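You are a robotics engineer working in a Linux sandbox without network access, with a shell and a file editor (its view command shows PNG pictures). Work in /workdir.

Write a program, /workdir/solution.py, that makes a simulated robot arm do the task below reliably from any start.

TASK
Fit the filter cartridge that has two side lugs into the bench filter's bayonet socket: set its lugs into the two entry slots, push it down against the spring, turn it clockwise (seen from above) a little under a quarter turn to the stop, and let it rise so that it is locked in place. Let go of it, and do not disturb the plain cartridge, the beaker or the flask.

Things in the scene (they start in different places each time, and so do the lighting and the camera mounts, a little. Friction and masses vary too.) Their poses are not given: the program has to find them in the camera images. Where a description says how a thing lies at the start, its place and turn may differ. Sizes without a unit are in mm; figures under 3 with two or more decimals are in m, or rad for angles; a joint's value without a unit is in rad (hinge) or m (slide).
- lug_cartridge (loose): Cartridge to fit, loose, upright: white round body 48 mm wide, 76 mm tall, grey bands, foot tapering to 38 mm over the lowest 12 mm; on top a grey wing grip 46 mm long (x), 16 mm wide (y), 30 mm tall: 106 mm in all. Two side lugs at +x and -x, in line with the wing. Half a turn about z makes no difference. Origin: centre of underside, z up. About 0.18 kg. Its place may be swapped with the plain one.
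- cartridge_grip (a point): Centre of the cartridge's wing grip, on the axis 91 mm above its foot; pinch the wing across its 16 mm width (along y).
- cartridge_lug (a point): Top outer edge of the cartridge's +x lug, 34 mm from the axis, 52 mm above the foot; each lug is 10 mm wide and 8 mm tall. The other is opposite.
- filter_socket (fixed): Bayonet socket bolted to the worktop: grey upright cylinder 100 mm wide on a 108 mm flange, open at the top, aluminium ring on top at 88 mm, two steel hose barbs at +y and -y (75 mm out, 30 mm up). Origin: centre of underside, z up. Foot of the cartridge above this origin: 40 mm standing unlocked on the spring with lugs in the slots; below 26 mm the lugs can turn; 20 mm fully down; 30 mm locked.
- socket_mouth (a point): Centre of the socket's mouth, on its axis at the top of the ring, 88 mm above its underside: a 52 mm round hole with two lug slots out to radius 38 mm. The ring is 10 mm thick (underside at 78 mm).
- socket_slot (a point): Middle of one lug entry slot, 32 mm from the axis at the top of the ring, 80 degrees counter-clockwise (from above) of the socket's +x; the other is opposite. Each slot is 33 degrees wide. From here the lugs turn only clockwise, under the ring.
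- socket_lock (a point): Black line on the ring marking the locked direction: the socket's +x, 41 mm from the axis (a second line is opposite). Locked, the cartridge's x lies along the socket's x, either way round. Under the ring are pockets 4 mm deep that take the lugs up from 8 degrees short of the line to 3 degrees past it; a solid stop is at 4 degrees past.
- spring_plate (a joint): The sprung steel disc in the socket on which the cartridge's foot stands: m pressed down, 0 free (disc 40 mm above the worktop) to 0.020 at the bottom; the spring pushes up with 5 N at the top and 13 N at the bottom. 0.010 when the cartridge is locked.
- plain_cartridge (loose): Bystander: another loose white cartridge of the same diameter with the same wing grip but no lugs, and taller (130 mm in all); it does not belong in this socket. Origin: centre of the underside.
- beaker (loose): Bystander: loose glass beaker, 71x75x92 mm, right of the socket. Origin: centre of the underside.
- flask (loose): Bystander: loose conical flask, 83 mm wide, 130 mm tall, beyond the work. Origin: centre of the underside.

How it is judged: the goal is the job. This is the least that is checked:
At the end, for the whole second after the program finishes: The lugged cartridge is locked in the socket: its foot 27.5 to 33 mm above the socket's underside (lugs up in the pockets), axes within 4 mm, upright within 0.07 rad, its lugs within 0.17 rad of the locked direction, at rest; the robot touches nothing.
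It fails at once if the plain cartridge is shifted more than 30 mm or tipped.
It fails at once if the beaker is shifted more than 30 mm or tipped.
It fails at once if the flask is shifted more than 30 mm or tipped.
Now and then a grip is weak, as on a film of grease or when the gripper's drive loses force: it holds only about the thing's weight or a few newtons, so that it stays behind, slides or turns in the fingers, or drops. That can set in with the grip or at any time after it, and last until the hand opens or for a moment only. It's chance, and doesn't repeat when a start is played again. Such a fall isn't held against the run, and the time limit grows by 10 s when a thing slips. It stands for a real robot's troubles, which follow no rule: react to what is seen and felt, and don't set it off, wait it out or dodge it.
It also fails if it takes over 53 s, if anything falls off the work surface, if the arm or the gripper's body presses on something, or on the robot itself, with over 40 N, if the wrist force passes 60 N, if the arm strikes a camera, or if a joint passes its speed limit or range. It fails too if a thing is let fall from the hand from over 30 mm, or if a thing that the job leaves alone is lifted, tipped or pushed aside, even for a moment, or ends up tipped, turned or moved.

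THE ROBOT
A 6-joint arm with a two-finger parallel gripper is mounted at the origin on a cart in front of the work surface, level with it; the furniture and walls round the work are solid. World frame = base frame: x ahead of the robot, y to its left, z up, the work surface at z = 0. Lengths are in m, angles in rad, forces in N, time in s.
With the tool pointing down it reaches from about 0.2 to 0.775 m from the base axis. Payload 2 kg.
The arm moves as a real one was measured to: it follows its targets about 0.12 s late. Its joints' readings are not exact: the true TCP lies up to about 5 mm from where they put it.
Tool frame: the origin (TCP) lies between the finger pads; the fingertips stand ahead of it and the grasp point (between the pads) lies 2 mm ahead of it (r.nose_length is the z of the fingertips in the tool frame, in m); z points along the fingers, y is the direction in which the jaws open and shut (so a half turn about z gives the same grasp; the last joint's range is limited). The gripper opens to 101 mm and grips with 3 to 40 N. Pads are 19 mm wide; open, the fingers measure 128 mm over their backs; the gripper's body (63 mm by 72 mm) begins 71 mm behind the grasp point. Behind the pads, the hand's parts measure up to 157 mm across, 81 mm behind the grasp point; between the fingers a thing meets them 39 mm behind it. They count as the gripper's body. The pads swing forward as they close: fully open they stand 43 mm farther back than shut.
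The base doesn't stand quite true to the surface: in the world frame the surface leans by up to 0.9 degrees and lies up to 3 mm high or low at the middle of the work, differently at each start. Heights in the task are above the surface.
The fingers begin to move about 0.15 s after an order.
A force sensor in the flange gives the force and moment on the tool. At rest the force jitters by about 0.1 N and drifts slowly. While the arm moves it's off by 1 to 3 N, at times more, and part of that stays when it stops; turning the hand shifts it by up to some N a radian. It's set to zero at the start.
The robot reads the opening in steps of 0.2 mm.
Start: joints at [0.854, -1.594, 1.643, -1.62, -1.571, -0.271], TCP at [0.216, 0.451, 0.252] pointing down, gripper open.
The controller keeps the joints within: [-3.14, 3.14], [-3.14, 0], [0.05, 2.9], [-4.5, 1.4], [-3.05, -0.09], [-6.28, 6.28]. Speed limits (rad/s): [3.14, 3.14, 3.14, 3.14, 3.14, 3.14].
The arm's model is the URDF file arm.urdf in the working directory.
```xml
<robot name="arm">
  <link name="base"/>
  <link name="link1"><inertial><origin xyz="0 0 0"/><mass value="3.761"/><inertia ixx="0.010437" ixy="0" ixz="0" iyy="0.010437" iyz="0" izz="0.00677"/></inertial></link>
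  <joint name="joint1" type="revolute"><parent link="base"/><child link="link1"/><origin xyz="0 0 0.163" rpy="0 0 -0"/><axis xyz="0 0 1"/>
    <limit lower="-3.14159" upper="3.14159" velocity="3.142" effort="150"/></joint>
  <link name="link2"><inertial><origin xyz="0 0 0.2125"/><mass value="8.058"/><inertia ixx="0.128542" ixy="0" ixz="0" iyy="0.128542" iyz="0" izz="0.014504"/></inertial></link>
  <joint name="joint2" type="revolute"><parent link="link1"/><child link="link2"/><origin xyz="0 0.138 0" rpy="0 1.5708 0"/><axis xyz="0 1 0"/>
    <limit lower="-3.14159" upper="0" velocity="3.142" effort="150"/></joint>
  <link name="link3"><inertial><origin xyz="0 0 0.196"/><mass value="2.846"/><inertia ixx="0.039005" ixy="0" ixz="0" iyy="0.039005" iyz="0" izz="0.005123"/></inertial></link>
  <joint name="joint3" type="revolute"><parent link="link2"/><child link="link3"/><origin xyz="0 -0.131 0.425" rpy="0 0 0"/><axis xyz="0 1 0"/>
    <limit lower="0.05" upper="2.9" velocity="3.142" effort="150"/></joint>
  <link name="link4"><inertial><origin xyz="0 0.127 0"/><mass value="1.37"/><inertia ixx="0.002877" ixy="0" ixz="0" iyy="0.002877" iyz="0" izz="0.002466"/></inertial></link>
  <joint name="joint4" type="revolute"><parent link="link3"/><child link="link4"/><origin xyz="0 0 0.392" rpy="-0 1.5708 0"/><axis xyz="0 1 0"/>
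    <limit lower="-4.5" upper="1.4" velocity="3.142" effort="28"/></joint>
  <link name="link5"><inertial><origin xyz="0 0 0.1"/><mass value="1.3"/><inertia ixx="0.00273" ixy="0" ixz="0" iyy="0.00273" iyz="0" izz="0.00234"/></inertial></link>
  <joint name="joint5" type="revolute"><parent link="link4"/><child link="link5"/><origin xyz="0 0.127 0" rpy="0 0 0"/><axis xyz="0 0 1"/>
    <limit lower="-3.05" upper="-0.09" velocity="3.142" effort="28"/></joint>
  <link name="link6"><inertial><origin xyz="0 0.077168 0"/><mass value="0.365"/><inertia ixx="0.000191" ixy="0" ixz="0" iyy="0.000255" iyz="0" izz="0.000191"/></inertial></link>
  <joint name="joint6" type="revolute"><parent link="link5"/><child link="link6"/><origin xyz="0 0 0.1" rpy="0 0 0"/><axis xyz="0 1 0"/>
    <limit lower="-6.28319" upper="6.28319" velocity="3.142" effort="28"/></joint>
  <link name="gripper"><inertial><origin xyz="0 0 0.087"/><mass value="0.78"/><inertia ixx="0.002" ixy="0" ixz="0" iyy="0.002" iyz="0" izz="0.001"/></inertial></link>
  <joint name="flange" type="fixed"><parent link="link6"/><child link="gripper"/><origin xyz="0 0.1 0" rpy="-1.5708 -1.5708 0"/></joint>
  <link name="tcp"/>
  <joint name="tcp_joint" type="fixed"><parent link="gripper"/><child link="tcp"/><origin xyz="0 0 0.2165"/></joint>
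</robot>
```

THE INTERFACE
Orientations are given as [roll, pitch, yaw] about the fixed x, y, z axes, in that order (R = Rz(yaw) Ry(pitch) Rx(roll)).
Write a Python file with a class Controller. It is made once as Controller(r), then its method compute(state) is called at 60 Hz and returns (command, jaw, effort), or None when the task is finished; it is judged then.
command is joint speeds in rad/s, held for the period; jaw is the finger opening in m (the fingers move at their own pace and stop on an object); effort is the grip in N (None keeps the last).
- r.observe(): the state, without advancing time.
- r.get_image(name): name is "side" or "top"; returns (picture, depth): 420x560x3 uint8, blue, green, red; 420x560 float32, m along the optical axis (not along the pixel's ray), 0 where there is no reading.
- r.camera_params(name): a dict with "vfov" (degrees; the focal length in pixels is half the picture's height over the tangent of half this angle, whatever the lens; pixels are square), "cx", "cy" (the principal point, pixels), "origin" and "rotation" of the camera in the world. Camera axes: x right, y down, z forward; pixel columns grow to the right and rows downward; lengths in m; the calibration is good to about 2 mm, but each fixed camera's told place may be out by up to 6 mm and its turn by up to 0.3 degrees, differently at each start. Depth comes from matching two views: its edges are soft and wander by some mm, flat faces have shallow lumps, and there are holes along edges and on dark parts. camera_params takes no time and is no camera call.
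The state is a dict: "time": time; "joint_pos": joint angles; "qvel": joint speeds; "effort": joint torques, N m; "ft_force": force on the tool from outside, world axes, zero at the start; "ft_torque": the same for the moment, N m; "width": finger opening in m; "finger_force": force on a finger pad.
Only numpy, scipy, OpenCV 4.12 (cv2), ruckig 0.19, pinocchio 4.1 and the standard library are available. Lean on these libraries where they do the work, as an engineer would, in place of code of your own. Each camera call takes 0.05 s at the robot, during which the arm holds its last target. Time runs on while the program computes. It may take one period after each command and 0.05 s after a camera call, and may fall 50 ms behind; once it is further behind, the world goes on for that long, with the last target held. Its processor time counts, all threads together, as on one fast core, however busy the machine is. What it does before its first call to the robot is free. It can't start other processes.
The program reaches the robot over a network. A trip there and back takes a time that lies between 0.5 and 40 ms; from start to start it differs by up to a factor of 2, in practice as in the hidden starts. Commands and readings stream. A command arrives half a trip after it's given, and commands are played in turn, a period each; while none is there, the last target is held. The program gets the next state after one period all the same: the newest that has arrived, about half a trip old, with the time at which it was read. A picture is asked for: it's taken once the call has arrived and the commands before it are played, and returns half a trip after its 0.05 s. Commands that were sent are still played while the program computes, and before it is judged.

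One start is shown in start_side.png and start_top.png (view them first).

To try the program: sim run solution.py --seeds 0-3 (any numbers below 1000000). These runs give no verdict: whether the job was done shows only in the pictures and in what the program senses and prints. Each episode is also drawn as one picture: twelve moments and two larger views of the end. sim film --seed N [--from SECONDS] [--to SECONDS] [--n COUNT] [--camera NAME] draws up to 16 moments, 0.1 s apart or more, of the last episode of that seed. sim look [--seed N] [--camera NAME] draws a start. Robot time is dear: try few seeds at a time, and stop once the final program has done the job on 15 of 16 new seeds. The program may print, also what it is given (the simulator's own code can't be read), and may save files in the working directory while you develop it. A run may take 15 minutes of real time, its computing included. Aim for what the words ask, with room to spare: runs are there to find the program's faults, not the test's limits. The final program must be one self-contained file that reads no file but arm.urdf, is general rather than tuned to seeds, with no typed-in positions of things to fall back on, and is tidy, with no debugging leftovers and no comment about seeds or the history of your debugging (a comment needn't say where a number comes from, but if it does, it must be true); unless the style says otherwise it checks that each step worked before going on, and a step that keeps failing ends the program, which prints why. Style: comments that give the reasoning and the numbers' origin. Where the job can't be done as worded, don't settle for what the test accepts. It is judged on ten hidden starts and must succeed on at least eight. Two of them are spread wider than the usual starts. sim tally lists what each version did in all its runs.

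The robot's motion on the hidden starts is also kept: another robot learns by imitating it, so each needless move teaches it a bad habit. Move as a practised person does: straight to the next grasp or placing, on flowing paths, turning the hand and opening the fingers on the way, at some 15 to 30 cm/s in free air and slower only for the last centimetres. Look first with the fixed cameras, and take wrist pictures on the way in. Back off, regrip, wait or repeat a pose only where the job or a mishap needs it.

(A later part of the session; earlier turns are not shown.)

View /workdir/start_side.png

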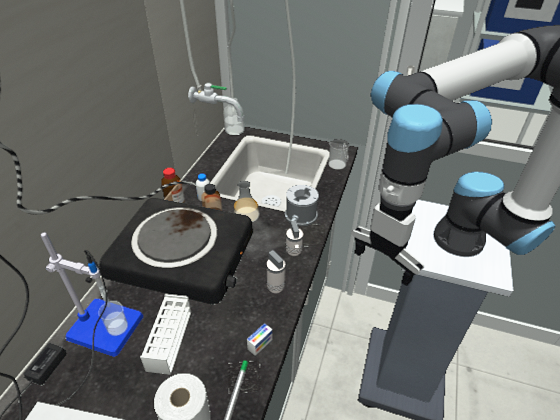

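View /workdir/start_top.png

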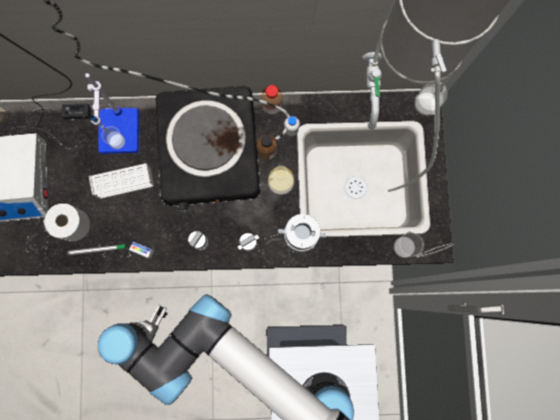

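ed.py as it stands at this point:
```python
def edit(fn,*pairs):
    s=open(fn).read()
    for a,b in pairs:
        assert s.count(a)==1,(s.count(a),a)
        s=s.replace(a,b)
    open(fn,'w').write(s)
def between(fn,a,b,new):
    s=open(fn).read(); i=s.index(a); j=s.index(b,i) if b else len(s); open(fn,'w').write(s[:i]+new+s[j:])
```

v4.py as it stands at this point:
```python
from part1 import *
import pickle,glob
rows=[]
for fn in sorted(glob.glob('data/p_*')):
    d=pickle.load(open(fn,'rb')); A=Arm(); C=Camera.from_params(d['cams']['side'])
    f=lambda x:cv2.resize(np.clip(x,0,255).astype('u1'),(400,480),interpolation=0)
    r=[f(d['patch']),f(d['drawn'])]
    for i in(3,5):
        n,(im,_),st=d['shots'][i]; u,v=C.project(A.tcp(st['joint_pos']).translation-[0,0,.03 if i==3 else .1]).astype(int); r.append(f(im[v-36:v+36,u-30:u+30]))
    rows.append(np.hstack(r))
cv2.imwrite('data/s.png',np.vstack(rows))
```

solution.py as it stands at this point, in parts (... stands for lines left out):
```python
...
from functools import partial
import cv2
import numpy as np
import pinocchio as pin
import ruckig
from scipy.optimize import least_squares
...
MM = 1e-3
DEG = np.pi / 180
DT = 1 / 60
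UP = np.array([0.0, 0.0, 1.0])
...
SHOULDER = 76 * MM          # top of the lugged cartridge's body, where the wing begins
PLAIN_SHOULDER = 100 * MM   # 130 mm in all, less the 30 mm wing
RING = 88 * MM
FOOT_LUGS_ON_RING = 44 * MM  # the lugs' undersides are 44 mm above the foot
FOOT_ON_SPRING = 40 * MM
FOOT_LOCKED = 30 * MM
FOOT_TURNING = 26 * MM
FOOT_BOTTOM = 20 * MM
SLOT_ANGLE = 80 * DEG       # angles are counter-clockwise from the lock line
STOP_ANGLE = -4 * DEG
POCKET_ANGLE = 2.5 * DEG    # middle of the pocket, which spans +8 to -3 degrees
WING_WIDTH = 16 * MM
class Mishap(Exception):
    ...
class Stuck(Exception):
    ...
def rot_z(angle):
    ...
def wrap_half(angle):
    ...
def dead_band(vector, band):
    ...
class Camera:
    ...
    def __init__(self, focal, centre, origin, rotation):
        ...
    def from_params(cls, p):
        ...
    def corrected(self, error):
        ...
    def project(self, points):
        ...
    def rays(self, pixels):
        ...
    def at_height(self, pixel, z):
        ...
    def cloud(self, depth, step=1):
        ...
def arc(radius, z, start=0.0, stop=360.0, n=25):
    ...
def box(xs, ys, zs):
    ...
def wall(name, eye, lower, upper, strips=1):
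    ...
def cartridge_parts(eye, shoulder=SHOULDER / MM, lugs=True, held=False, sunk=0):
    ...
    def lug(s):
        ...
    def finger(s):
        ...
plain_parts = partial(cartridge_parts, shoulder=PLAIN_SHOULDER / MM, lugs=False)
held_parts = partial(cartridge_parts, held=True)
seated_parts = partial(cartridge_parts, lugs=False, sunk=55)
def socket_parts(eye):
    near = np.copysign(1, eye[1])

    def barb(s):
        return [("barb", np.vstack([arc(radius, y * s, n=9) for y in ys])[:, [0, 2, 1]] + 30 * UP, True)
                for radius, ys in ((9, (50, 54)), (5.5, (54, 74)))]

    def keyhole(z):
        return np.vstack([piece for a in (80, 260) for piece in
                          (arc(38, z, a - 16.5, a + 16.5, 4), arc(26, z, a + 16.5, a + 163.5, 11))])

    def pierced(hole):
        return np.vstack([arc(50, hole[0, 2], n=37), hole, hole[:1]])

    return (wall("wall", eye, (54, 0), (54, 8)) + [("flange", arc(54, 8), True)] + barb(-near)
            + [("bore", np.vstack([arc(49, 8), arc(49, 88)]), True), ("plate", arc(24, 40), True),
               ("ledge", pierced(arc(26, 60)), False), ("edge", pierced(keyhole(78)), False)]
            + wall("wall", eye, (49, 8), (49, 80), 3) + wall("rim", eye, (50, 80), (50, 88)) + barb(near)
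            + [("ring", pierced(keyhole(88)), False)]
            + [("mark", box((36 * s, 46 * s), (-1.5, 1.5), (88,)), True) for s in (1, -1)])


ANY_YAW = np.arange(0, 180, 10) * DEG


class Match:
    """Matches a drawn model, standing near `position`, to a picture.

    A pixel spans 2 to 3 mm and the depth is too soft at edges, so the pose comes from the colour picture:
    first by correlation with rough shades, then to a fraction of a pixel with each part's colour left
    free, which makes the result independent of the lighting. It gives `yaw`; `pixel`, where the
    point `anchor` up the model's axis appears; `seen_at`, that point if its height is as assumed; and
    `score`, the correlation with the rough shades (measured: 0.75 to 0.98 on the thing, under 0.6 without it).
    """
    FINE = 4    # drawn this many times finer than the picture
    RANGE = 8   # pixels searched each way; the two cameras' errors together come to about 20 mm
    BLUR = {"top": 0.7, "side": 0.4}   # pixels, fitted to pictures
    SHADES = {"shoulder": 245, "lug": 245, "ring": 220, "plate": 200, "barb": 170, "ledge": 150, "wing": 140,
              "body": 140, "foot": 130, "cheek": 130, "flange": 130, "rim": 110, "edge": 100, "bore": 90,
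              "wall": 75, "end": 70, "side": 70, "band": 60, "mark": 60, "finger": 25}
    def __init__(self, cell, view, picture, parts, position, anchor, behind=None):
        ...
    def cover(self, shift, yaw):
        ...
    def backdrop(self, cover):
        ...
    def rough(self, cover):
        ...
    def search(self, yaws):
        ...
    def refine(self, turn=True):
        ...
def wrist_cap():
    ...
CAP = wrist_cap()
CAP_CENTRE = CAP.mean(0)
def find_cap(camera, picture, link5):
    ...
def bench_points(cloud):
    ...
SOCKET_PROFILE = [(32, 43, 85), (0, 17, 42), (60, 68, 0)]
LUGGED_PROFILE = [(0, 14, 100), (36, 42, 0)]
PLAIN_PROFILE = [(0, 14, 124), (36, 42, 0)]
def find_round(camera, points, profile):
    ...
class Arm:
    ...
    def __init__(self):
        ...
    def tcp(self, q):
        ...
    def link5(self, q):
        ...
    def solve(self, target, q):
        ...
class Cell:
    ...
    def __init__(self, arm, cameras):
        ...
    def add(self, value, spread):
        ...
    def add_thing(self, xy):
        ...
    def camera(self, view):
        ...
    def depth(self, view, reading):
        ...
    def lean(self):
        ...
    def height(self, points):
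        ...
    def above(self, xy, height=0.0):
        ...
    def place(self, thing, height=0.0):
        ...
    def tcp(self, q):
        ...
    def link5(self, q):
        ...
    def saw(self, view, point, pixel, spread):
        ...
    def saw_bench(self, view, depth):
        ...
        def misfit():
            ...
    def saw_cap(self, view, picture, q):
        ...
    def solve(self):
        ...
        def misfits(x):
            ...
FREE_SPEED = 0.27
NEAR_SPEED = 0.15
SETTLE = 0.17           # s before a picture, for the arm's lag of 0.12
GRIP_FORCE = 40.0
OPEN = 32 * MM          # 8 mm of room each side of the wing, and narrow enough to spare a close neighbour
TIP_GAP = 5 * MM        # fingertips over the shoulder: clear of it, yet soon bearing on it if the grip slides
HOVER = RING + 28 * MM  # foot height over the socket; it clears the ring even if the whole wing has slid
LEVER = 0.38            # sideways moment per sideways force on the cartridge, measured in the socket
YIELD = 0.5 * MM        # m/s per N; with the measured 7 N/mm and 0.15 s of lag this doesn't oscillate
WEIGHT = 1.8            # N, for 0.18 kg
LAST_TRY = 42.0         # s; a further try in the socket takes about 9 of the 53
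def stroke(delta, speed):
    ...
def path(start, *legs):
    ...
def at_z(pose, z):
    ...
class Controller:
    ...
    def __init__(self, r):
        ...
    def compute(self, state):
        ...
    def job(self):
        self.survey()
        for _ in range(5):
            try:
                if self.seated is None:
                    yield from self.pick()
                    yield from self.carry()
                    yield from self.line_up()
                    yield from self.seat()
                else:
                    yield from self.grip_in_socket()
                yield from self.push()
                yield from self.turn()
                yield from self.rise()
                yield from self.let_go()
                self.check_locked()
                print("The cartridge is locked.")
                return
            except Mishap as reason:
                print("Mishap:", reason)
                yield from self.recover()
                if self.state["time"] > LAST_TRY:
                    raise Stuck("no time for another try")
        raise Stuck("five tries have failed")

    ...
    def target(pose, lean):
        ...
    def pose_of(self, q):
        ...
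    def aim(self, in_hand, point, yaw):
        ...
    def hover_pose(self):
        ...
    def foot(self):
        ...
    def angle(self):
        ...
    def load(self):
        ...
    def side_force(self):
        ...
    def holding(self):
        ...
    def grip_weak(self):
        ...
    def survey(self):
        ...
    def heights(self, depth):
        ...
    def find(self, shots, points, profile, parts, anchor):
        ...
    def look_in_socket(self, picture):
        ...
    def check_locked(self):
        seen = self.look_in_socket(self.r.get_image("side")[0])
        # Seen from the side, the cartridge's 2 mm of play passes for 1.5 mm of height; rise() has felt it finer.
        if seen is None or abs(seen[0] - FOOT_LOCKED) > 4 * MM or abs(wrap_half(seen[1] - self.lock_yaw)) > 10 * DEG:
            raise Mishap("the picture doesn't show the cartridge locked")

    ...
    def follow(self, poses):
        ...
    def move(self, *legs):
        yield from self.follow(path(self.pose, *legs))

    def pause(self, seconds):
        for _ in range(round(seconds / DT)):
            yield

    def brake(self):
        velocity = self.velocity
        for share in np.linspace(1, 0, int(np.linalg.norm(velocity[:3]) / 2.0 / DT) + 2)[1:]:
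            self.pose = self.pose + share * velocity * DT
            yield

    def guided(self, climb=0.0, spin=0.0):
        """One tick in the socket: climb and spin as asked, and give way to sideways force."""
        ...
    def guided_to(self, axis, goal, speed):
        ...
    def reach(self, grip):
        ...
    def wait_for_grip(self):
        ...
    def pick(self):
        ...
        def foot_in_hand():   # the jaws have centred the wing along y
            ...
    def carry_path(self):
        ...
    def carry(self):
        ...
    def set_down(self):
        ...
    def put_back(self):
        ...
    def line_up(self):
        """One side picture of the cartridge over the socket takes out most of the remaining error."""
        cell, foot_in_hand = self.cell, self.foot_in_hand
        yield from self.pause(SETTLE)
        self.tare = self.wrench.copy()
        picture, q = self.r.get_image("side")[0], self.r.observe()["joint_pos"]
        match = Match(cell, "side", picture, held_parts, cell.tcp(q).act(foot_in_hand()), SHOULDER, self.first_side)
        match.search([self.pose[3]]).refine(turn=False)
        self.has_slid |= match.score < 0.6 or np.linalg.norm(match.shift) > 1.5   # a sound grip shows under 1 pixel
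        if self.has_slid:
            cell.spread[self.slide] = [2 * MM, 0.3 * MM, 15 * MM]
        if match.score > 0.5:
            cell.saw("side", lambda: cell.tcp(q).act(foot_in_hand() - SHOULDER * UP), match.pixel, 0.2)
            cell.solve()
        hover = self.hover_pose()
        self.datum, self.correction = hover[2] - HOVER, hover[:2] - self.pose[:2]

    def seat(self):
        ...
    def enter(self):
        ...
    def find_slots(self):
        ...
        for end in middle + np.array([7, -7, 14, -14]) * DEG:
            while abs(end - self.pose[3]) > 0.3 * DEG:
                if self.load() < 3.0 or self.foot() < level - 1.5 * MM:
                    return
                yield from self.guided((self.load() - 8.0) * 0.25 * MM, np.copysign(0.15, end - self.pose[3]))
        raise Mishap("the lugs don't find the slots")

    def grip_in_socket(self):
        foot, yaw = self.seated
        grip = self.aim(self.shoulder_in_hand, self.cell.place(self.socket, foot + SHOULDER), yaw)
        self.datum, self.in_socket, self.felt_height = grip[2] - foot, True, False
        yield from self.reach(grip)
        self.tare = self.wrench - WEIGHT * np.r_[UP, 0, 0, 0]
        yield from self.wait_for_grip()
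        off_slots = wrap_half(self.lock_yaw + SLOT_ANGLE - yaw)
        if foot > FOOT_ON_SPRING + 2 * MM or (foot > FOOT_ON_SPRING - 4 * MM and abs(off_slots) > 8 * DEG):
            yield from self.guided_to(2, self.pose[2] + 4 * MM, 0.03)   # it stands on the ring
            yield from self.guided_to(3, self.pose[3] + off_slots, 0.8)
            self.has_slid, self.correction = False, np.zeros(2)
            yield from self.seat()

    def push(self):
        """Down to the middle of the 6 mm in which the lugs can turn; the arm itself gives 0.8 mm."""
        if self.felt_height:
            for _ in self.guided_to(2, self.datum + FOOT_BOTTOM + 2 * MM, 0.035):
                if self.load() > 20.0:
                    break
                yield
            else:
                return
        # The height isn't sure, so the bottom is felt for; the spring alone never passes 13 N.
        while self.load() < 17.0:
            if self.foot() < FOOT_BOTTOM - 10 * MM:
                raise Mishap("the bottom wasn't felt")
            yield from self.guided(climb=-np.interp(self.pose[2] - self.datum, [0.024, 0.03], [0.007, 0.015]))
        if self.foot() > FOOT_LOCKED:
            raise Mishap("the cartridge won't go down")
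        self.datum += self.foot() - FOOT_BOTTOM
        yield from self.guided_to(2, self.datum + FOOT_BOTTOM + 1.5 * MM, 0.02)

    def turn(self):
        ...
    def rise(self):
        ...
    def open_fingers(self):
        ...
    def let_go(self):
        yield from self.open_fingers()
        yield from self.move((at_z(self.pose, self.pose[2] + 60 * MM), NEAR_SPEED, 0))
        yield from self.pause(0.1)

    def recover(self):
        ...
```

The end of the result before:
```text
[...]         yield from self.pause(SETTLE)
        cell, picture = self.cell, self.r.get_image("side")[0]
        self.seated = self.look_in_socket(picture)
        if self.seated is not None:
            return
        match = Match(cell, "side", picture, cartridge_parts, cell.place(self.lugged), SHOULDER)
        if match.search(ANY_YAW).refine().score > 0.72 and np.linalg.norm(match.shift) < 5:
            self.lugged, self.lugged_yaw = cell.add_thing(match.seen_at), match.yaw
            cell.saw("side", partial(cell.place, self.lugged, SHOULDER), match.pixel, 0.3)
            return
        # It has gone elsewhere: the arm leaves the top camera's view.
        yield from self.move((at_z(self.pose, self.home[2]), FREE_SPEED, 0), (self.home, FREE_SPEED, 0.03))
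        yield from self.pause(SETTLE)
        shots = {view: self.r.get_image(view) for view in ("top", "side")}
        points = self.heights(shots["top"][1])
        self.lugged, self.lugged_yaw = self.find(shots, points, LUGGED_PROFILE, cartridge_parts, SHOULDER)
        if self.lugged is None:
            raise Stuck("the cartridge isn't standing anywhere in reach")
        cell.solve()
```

```bash
cd /workdir; python3 - <<'E'
from ed import *
edit('part1.py',("the rough shades (measured: 0.75 to 0.98 on the thing, under 0.6 without it).","the rough shades (typically over 0.75 on the thing, under 0.6 without it)."),
("together come to about 20 mm","together can come to 20 mm"))
edit('part2.py',("if foot > FOOT_ON_SPRING + 2 * MM or","if foot > FOOT_ON_SPRING + 1 * MM or"),
("# a sound grip shows under 1 pixel","# pixels; a sound grip: up to 1"),
("self.datum + FOOT_BOTTOM + 2 * MM, 0.035","self.datum + (FOOT_TURNING + FOOT_BOTTOM) / 2 - 1 * MM, 0.035"),
("the arm itself gives 0.8 mm.","the arm itself gives nearly 1 mm."),
('''                self.check_locked()
                print("The cartridge is locked.")
''','''                self.check_locked()
'''),
('''        if seen is None or abs(seen[0] - FOOT_LOCKED) > 4 * MM or abs(wrap_half(seen[1] - self.lock_yaw)) > 10 * DEG:
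            raise Mishap("the picture doesn't show the cartridge locked")
''','''        if abs(foot - FOOT_LOCKED) > 4 * MM or abs(angle) > 10 * DEG:
            raise Mishap("the picture doesn't show the cartridge locked")
        print(f"Locked: foot seen at {foot / MM:.1f} mm, lugs {angle / DEG:.0f} degrees from the line.")
'''),
('''        # Seen from the side, the cartridge's 2 mm''','''        if seen is None:
            raise Mishap("the picture doesn't show the cartridge in the socket")
        foot, angle = seen[0], wrap_half(seen[1] - self.lock_yaw)
        # Seen from the side, the cartridge's 2 mm'''),
("        yield from self.move((at_z(self.pose, self.pose[2] + 60 * MM), NEAR_SPEED, 0))\n","        # Up 60 mm, the fingers are well out of the side camera's way.\n        yield from self.move((at_z(self.pose, self.pose[2] + 60 * MM), NEAR_SPEED, 0))\n"),
("    def brake(self):\n","    def brake(self):\n        \"\"\"Come to rest at 2 m/s^2.\"\"\"\n"),
("    def grip_in_socket(self):\n","    def grip_in_socket(self):\n        \"\"\"After a mishap: take the wing where the cartridge stands, and seat it if it isn't yet.\"\"\"\n"),
("        if self.has_slid:\n            cell.spread","        if self.has_slid:   # then what the picture shows is mostly slide along the fingers, not aiming error\n            cell.spread"))
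E
cat part1.py part2.py > solution.py; awk 'length>120{print FILENAME": "FNR}' solution.py; sim run solution.py --seeds 100-107 | grep -v -e drawn -e printed
```

```text
seed 100: ran (14.24 s, 0.31 s of it while the program computed)
  peaks (forces smoothed over 0.04 s; joint_speed as a share of its limit): {'wrist_N': 8.82, 'joint_speed': 0.38}
    Locked: foot seen at 29.8 mm, lugs -1 degrees from the line.
seed 101: ran (15.52 s, 0.33 s of it while the program computed)
  peaks (forces smoothed over 0.04 s; joint_speed as a share of its limit): {'wrist_N': 9.94, 'joint_speed': 0.38}
    Locked: foot seen at 30.8 mm, lugs 4 degrees from the line.
seed 102: ran (15.79 s, 0.31 s of it while the program computed)
  peaks (forces smoothed over 0.04 s; joint_speed as a share of its limit): {'wrist_N': 12.4, 'joint_speed': 0.38}
    Locked: foot seen at 30.3 mm, lugs -1 degrees from the line.
seed 103: ran (15.25 s, 0.3 s of it while the program computed)
  peaks (forces smoothed over 0.04 s; joint_speed as a share of its limit): {'wrist_N': 11.0, 'joint_speed': 0.38}
    Locked: foot seen at 29.8 mm, lugs -1 degrees from the line.
seed 104: ran (14.05 s, 0.31 s of it while the program computed)
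  peaks (forces smoothed over 0.04 s; joint_speed as a share of its limit): {'wrist_N': 10.45, 'joint_speed': 0.38}
    Locked: foot seen at 29.5 mm, lugs 2 degrees from the line.
seed 105: ran (15.32 s, 0.29 s of it while the program computed)
  peaks (forces smoothed over 0.04 s; joint_speed as a share of its limit): {'wrist_N': 10.65, 'joint_speed': 0.45}
    Locked: foot seen at 29.3 mm, lugs 4 degrees from the line.
seed 106: ran (14.73 s, 0.28 s of it while the program computed)
  peaks (forces smoothed over 0.04 s; joint_speed as a share of its limit): {'wrist_N': 11.33, 'joint_speed': 0.48}
    Locked: foot seen at 31.1 mm, lugs 1 degrees from the line.
seed 107: ran (14.78 s, 0.29 s of it while the program computed)
  peaks (forces smoothed over 0.04 s; joint_speed as a share of its limit): {'wrist_N': 9.41, 'joint_speed': 0.38}
    Locked: foot seen at 29.8 mm, lugs -1 degrees from the line.
8 run
```

```bash
cd /workdir; sim run solution.py --seeds 108-115 | grep -v -e drawn -e printed; cat > m.py <<'E'
import cv2,glob,numpy as np
t=[]
for s in range(100,116):
    im=cv2.imread(glob.glob(f'pics/film_*_{s}.png')[0])
    a=cv2.resize(im[0:225,0:300][75:180,110:200],(240,280),interpolation=cv2.INTER_CUBIC); b=cv2.resize(im[675:,600:][150:360,220:400],(240,280),interpolation=cv2.INTER_CUBIC)
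    x=np.hstack([a,b]); cv2.putText(x,str(s),(5,20),0,.7,(0,255,255),2); t.append(x)
cv2.imwrite('data/s.png',np.vstack([np.hstack(t[i:i+4]) for i in range(0,16,4)]))
E
python3 m.py; sim tally
```

View /workdir/data/s.png

```text
seed 108: ran (20.63 s, 0.34 s of it while the program computed)
  peaks (forces smoothed over 0.04 s; joint_speed as a share of its limit): {'wrist_N': 25.46, 'joint_speed': 0.52}
    Mishap: the lugs haven't risen into the pockets
    Locked: foot seen at 29.7 mm, lugs -4 degrees from the line.
seed 109: ran (14.47 s, 0.33 s of it while the program computed)
  peaks (forces smoothed over 0.04 s; joint_speed as a share of its limit): {'wrist_N': 10.03, 'joint_speed': 0.65}
    Locked: foot seen at 30.4 mm, lugs 0 degrees from the line.
seed 110: ran (14.83 s, 0.36 s of it while the program computed)
  peaks (forces smoothed over 0.04 s; joint_speed as a share of its limit): {'wrist_N': 15.84, 'joint_speed': 0.48}
    Locked: foot seen at 29.9 mm, lugs 2 degrees from the line.
seed 111: ran (18.04 s, 0.37 s of it while the program computed)
  peaks (forces smoothed over 0.04 s; joint_speed as a share of its limit): {'wrist_N': 10.32, 'joint_speed': 0.38}
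    Mishap: the grip went weak in the lift
    Locked: foot seen at 29.4 mm, lugs 6 degrees from the line.
seed 112: ran (15.48 s, 0.27 s of it while the program computed)
  peaks (forces smoothed over 0.04 s; joint_speed as a share of its limit): {'wrist_N': 21.0, 'joint_speed': 0.41}
    Locked: foot seen at 30.6 mm, lugs 2 degrees from the line.
seed 113: ran (15.54 s, 0.29 s of it while the program computed)
  peaks (forces smoothed over 0.04 s; joint_speed as a share of its limit): {'wrist_N': 9.79, 'joint_speed': 0.4}
    Locked: foot seen at 28.2 mm, lugs 2 degrees from the line.
seed 114: ran (14.43 s, 0.33 s of it while the program computed)
  peaks (forces smoothed over 0.04 s; joint_speed as a share of its limit): {'wrist_N': 13.79, 'joint_speed': 0.73}
    Locked: foot seen at 30.0 mm, lugs -1 degrees from the line.
seed 115: ran (14.77 s, 0.28 s of it while the program computed)
  peaks (forces smoothed over 0.04 s; joint_speed as a share of its limit): {'wrist_N': 10.99, 'joint_speed': 0.48}
    Locked: foot seen at 29.8 mm, lugs 6 degrees from the line.
8 run
versions 1-4: 21 runs
version 5, dev.py: 1 runs, on seeds 15; peak wrist force 11 N, highest fall 0 mm, largest shift of a thing to be left alone 0 mm
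version 6, f_lift.py: 1 runs, on seeds 20; peak wrist force 36 N, highest fall 0 mm, largest shift of a thing to be left alone 0 mm
version 7, f_yaw.py: 1 runs, on seeds 21; peak wrist force 20 N, highest fall 0 mm, largest shift of a thing to be left alone 0 mm
version 8, f_mouth.py: 1 runs, on seeds 22; peak wrist force 35 N, highest fall 0 mm, largest shift of a thing to be left alone 0 mm
version 9, f_hover.py: 1 runs, on seeds 23; peak wrist force 24 N, highest fall 54 mm, largest shift of a thing to be left alone 0 mm
version 10, f_drop.py: 3 runs, on seeds 24-26; peak wrist force 60 N, highest fall 913 mm, largest shift of a thing to be left alone 1 mm
version 11, f_push.py: 1 runs, on seeds 27; peak wrist force 12 N, highest fall 0 mm, largest shift of a thing to be left alone 0 mm
version 12, f_turn.py: 1 runs, on seeds 28; peak wrist force 21 N, highest fall 0 mm, largest shift of a thing to be left alone 0 mm
version 13, f_slid.py: 1 runs, on seeds 29; peak wrist force 22 N, highest fall 0 mm, largest shift of a thing to be left alone 0 mm
version 14, f_back.py: 1 runs, on seeds 21; peak wrist force 0 N, highest fall 0 mm, largest shift of a thing to be left alone 0 mm
version 15, f_back.py: 1 runs, on seeds 21; peak wrist force 9 N, highest fall 0 mm, largest shift of a thing to be left alone 0 mm
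version 16, solution.py as it stands: 16 runs, on seeds 100-115; peak wrist force 26 N, highest fall 0 mm, largest shift of a thing to be left alone 0 mm
```

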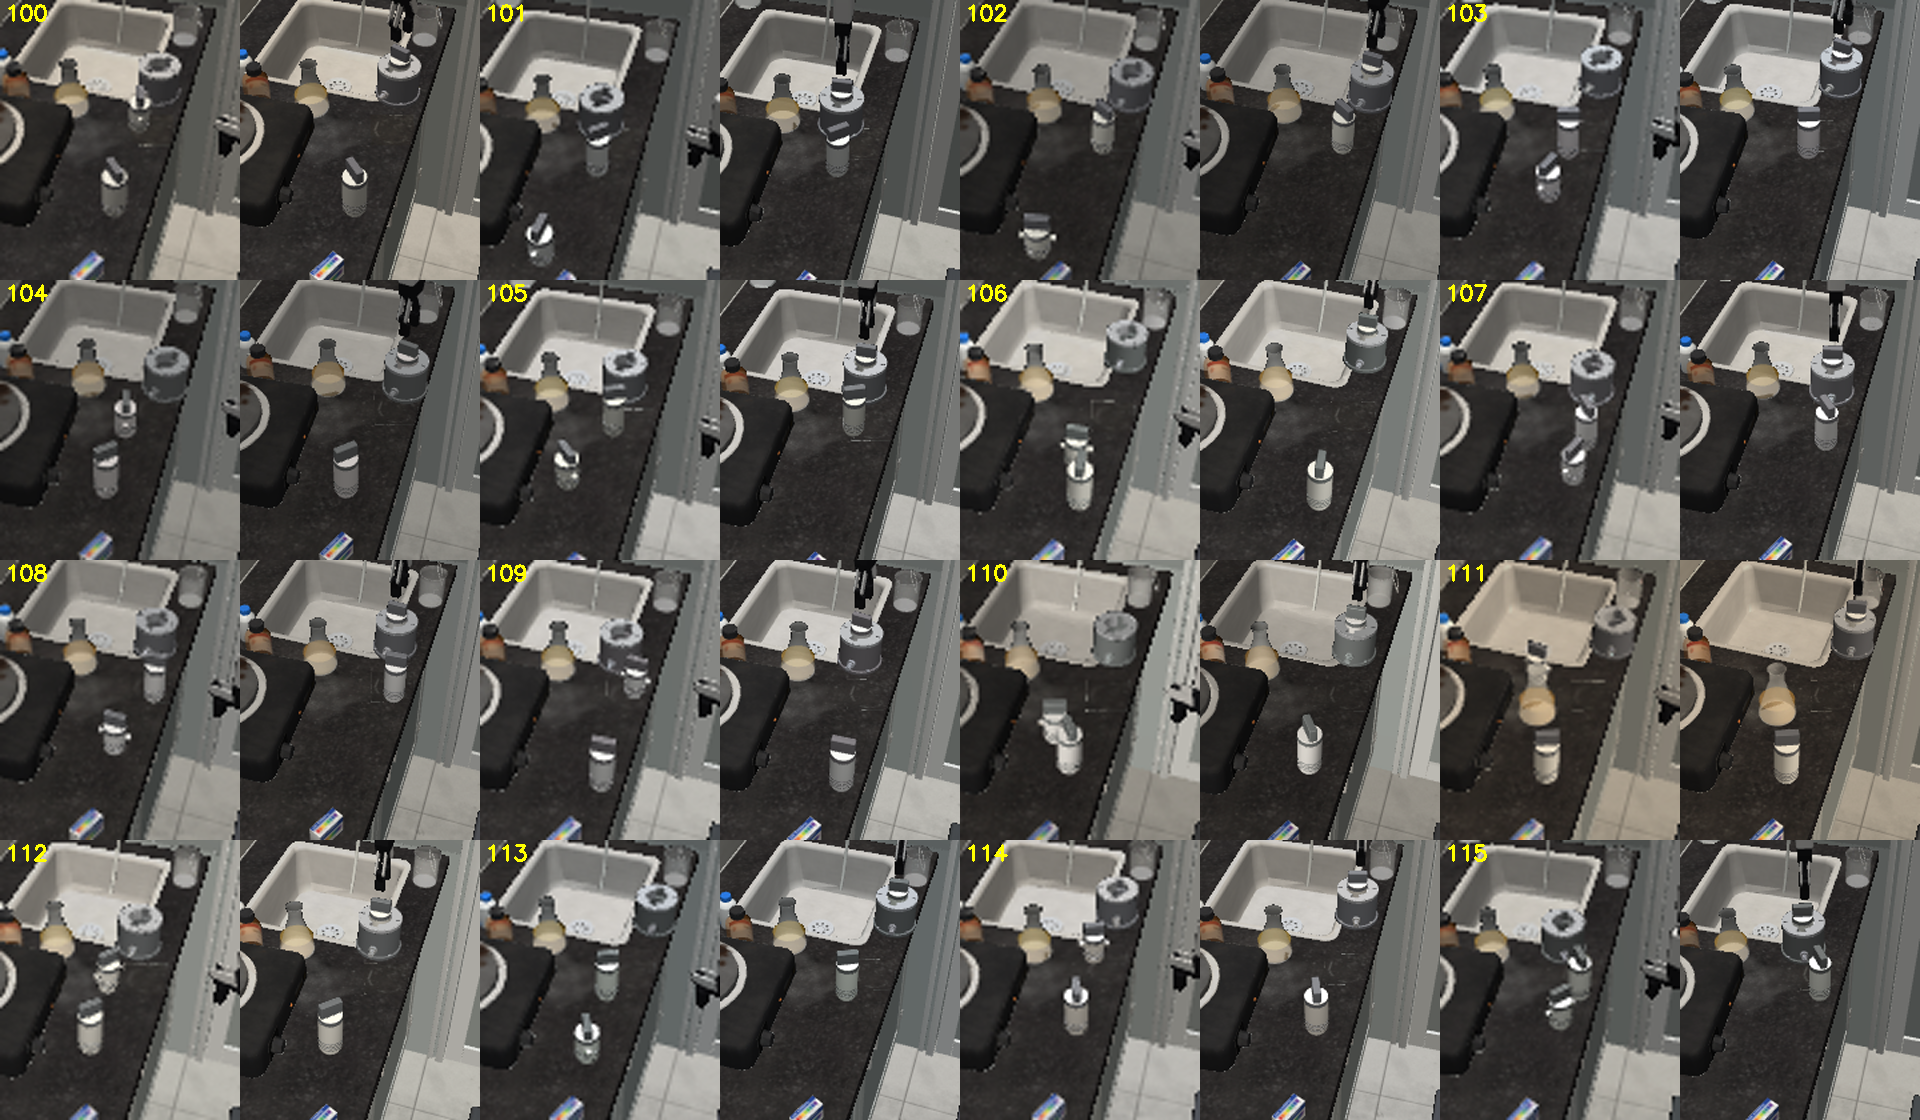

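```bash
cd /workdir; mkdir -p scratch; for f in *.py data; do [ $f != solution.py ] && mv $f scratch/; done; rm -rf __pycache__; ls; grep -n -i -E "seed|debug|pickle|open\(" solution.py; sim tally | tail -1
```

```text
arm.urdf
pics
scratch
solution.py
start_side.png
start_top.png
version 16, solution.py as it stands: 16 runs, on seeds 100-115; peak wrist force 26 N, highest fall 0 mm, largest shift of a thing to be left alone 0 mm
```

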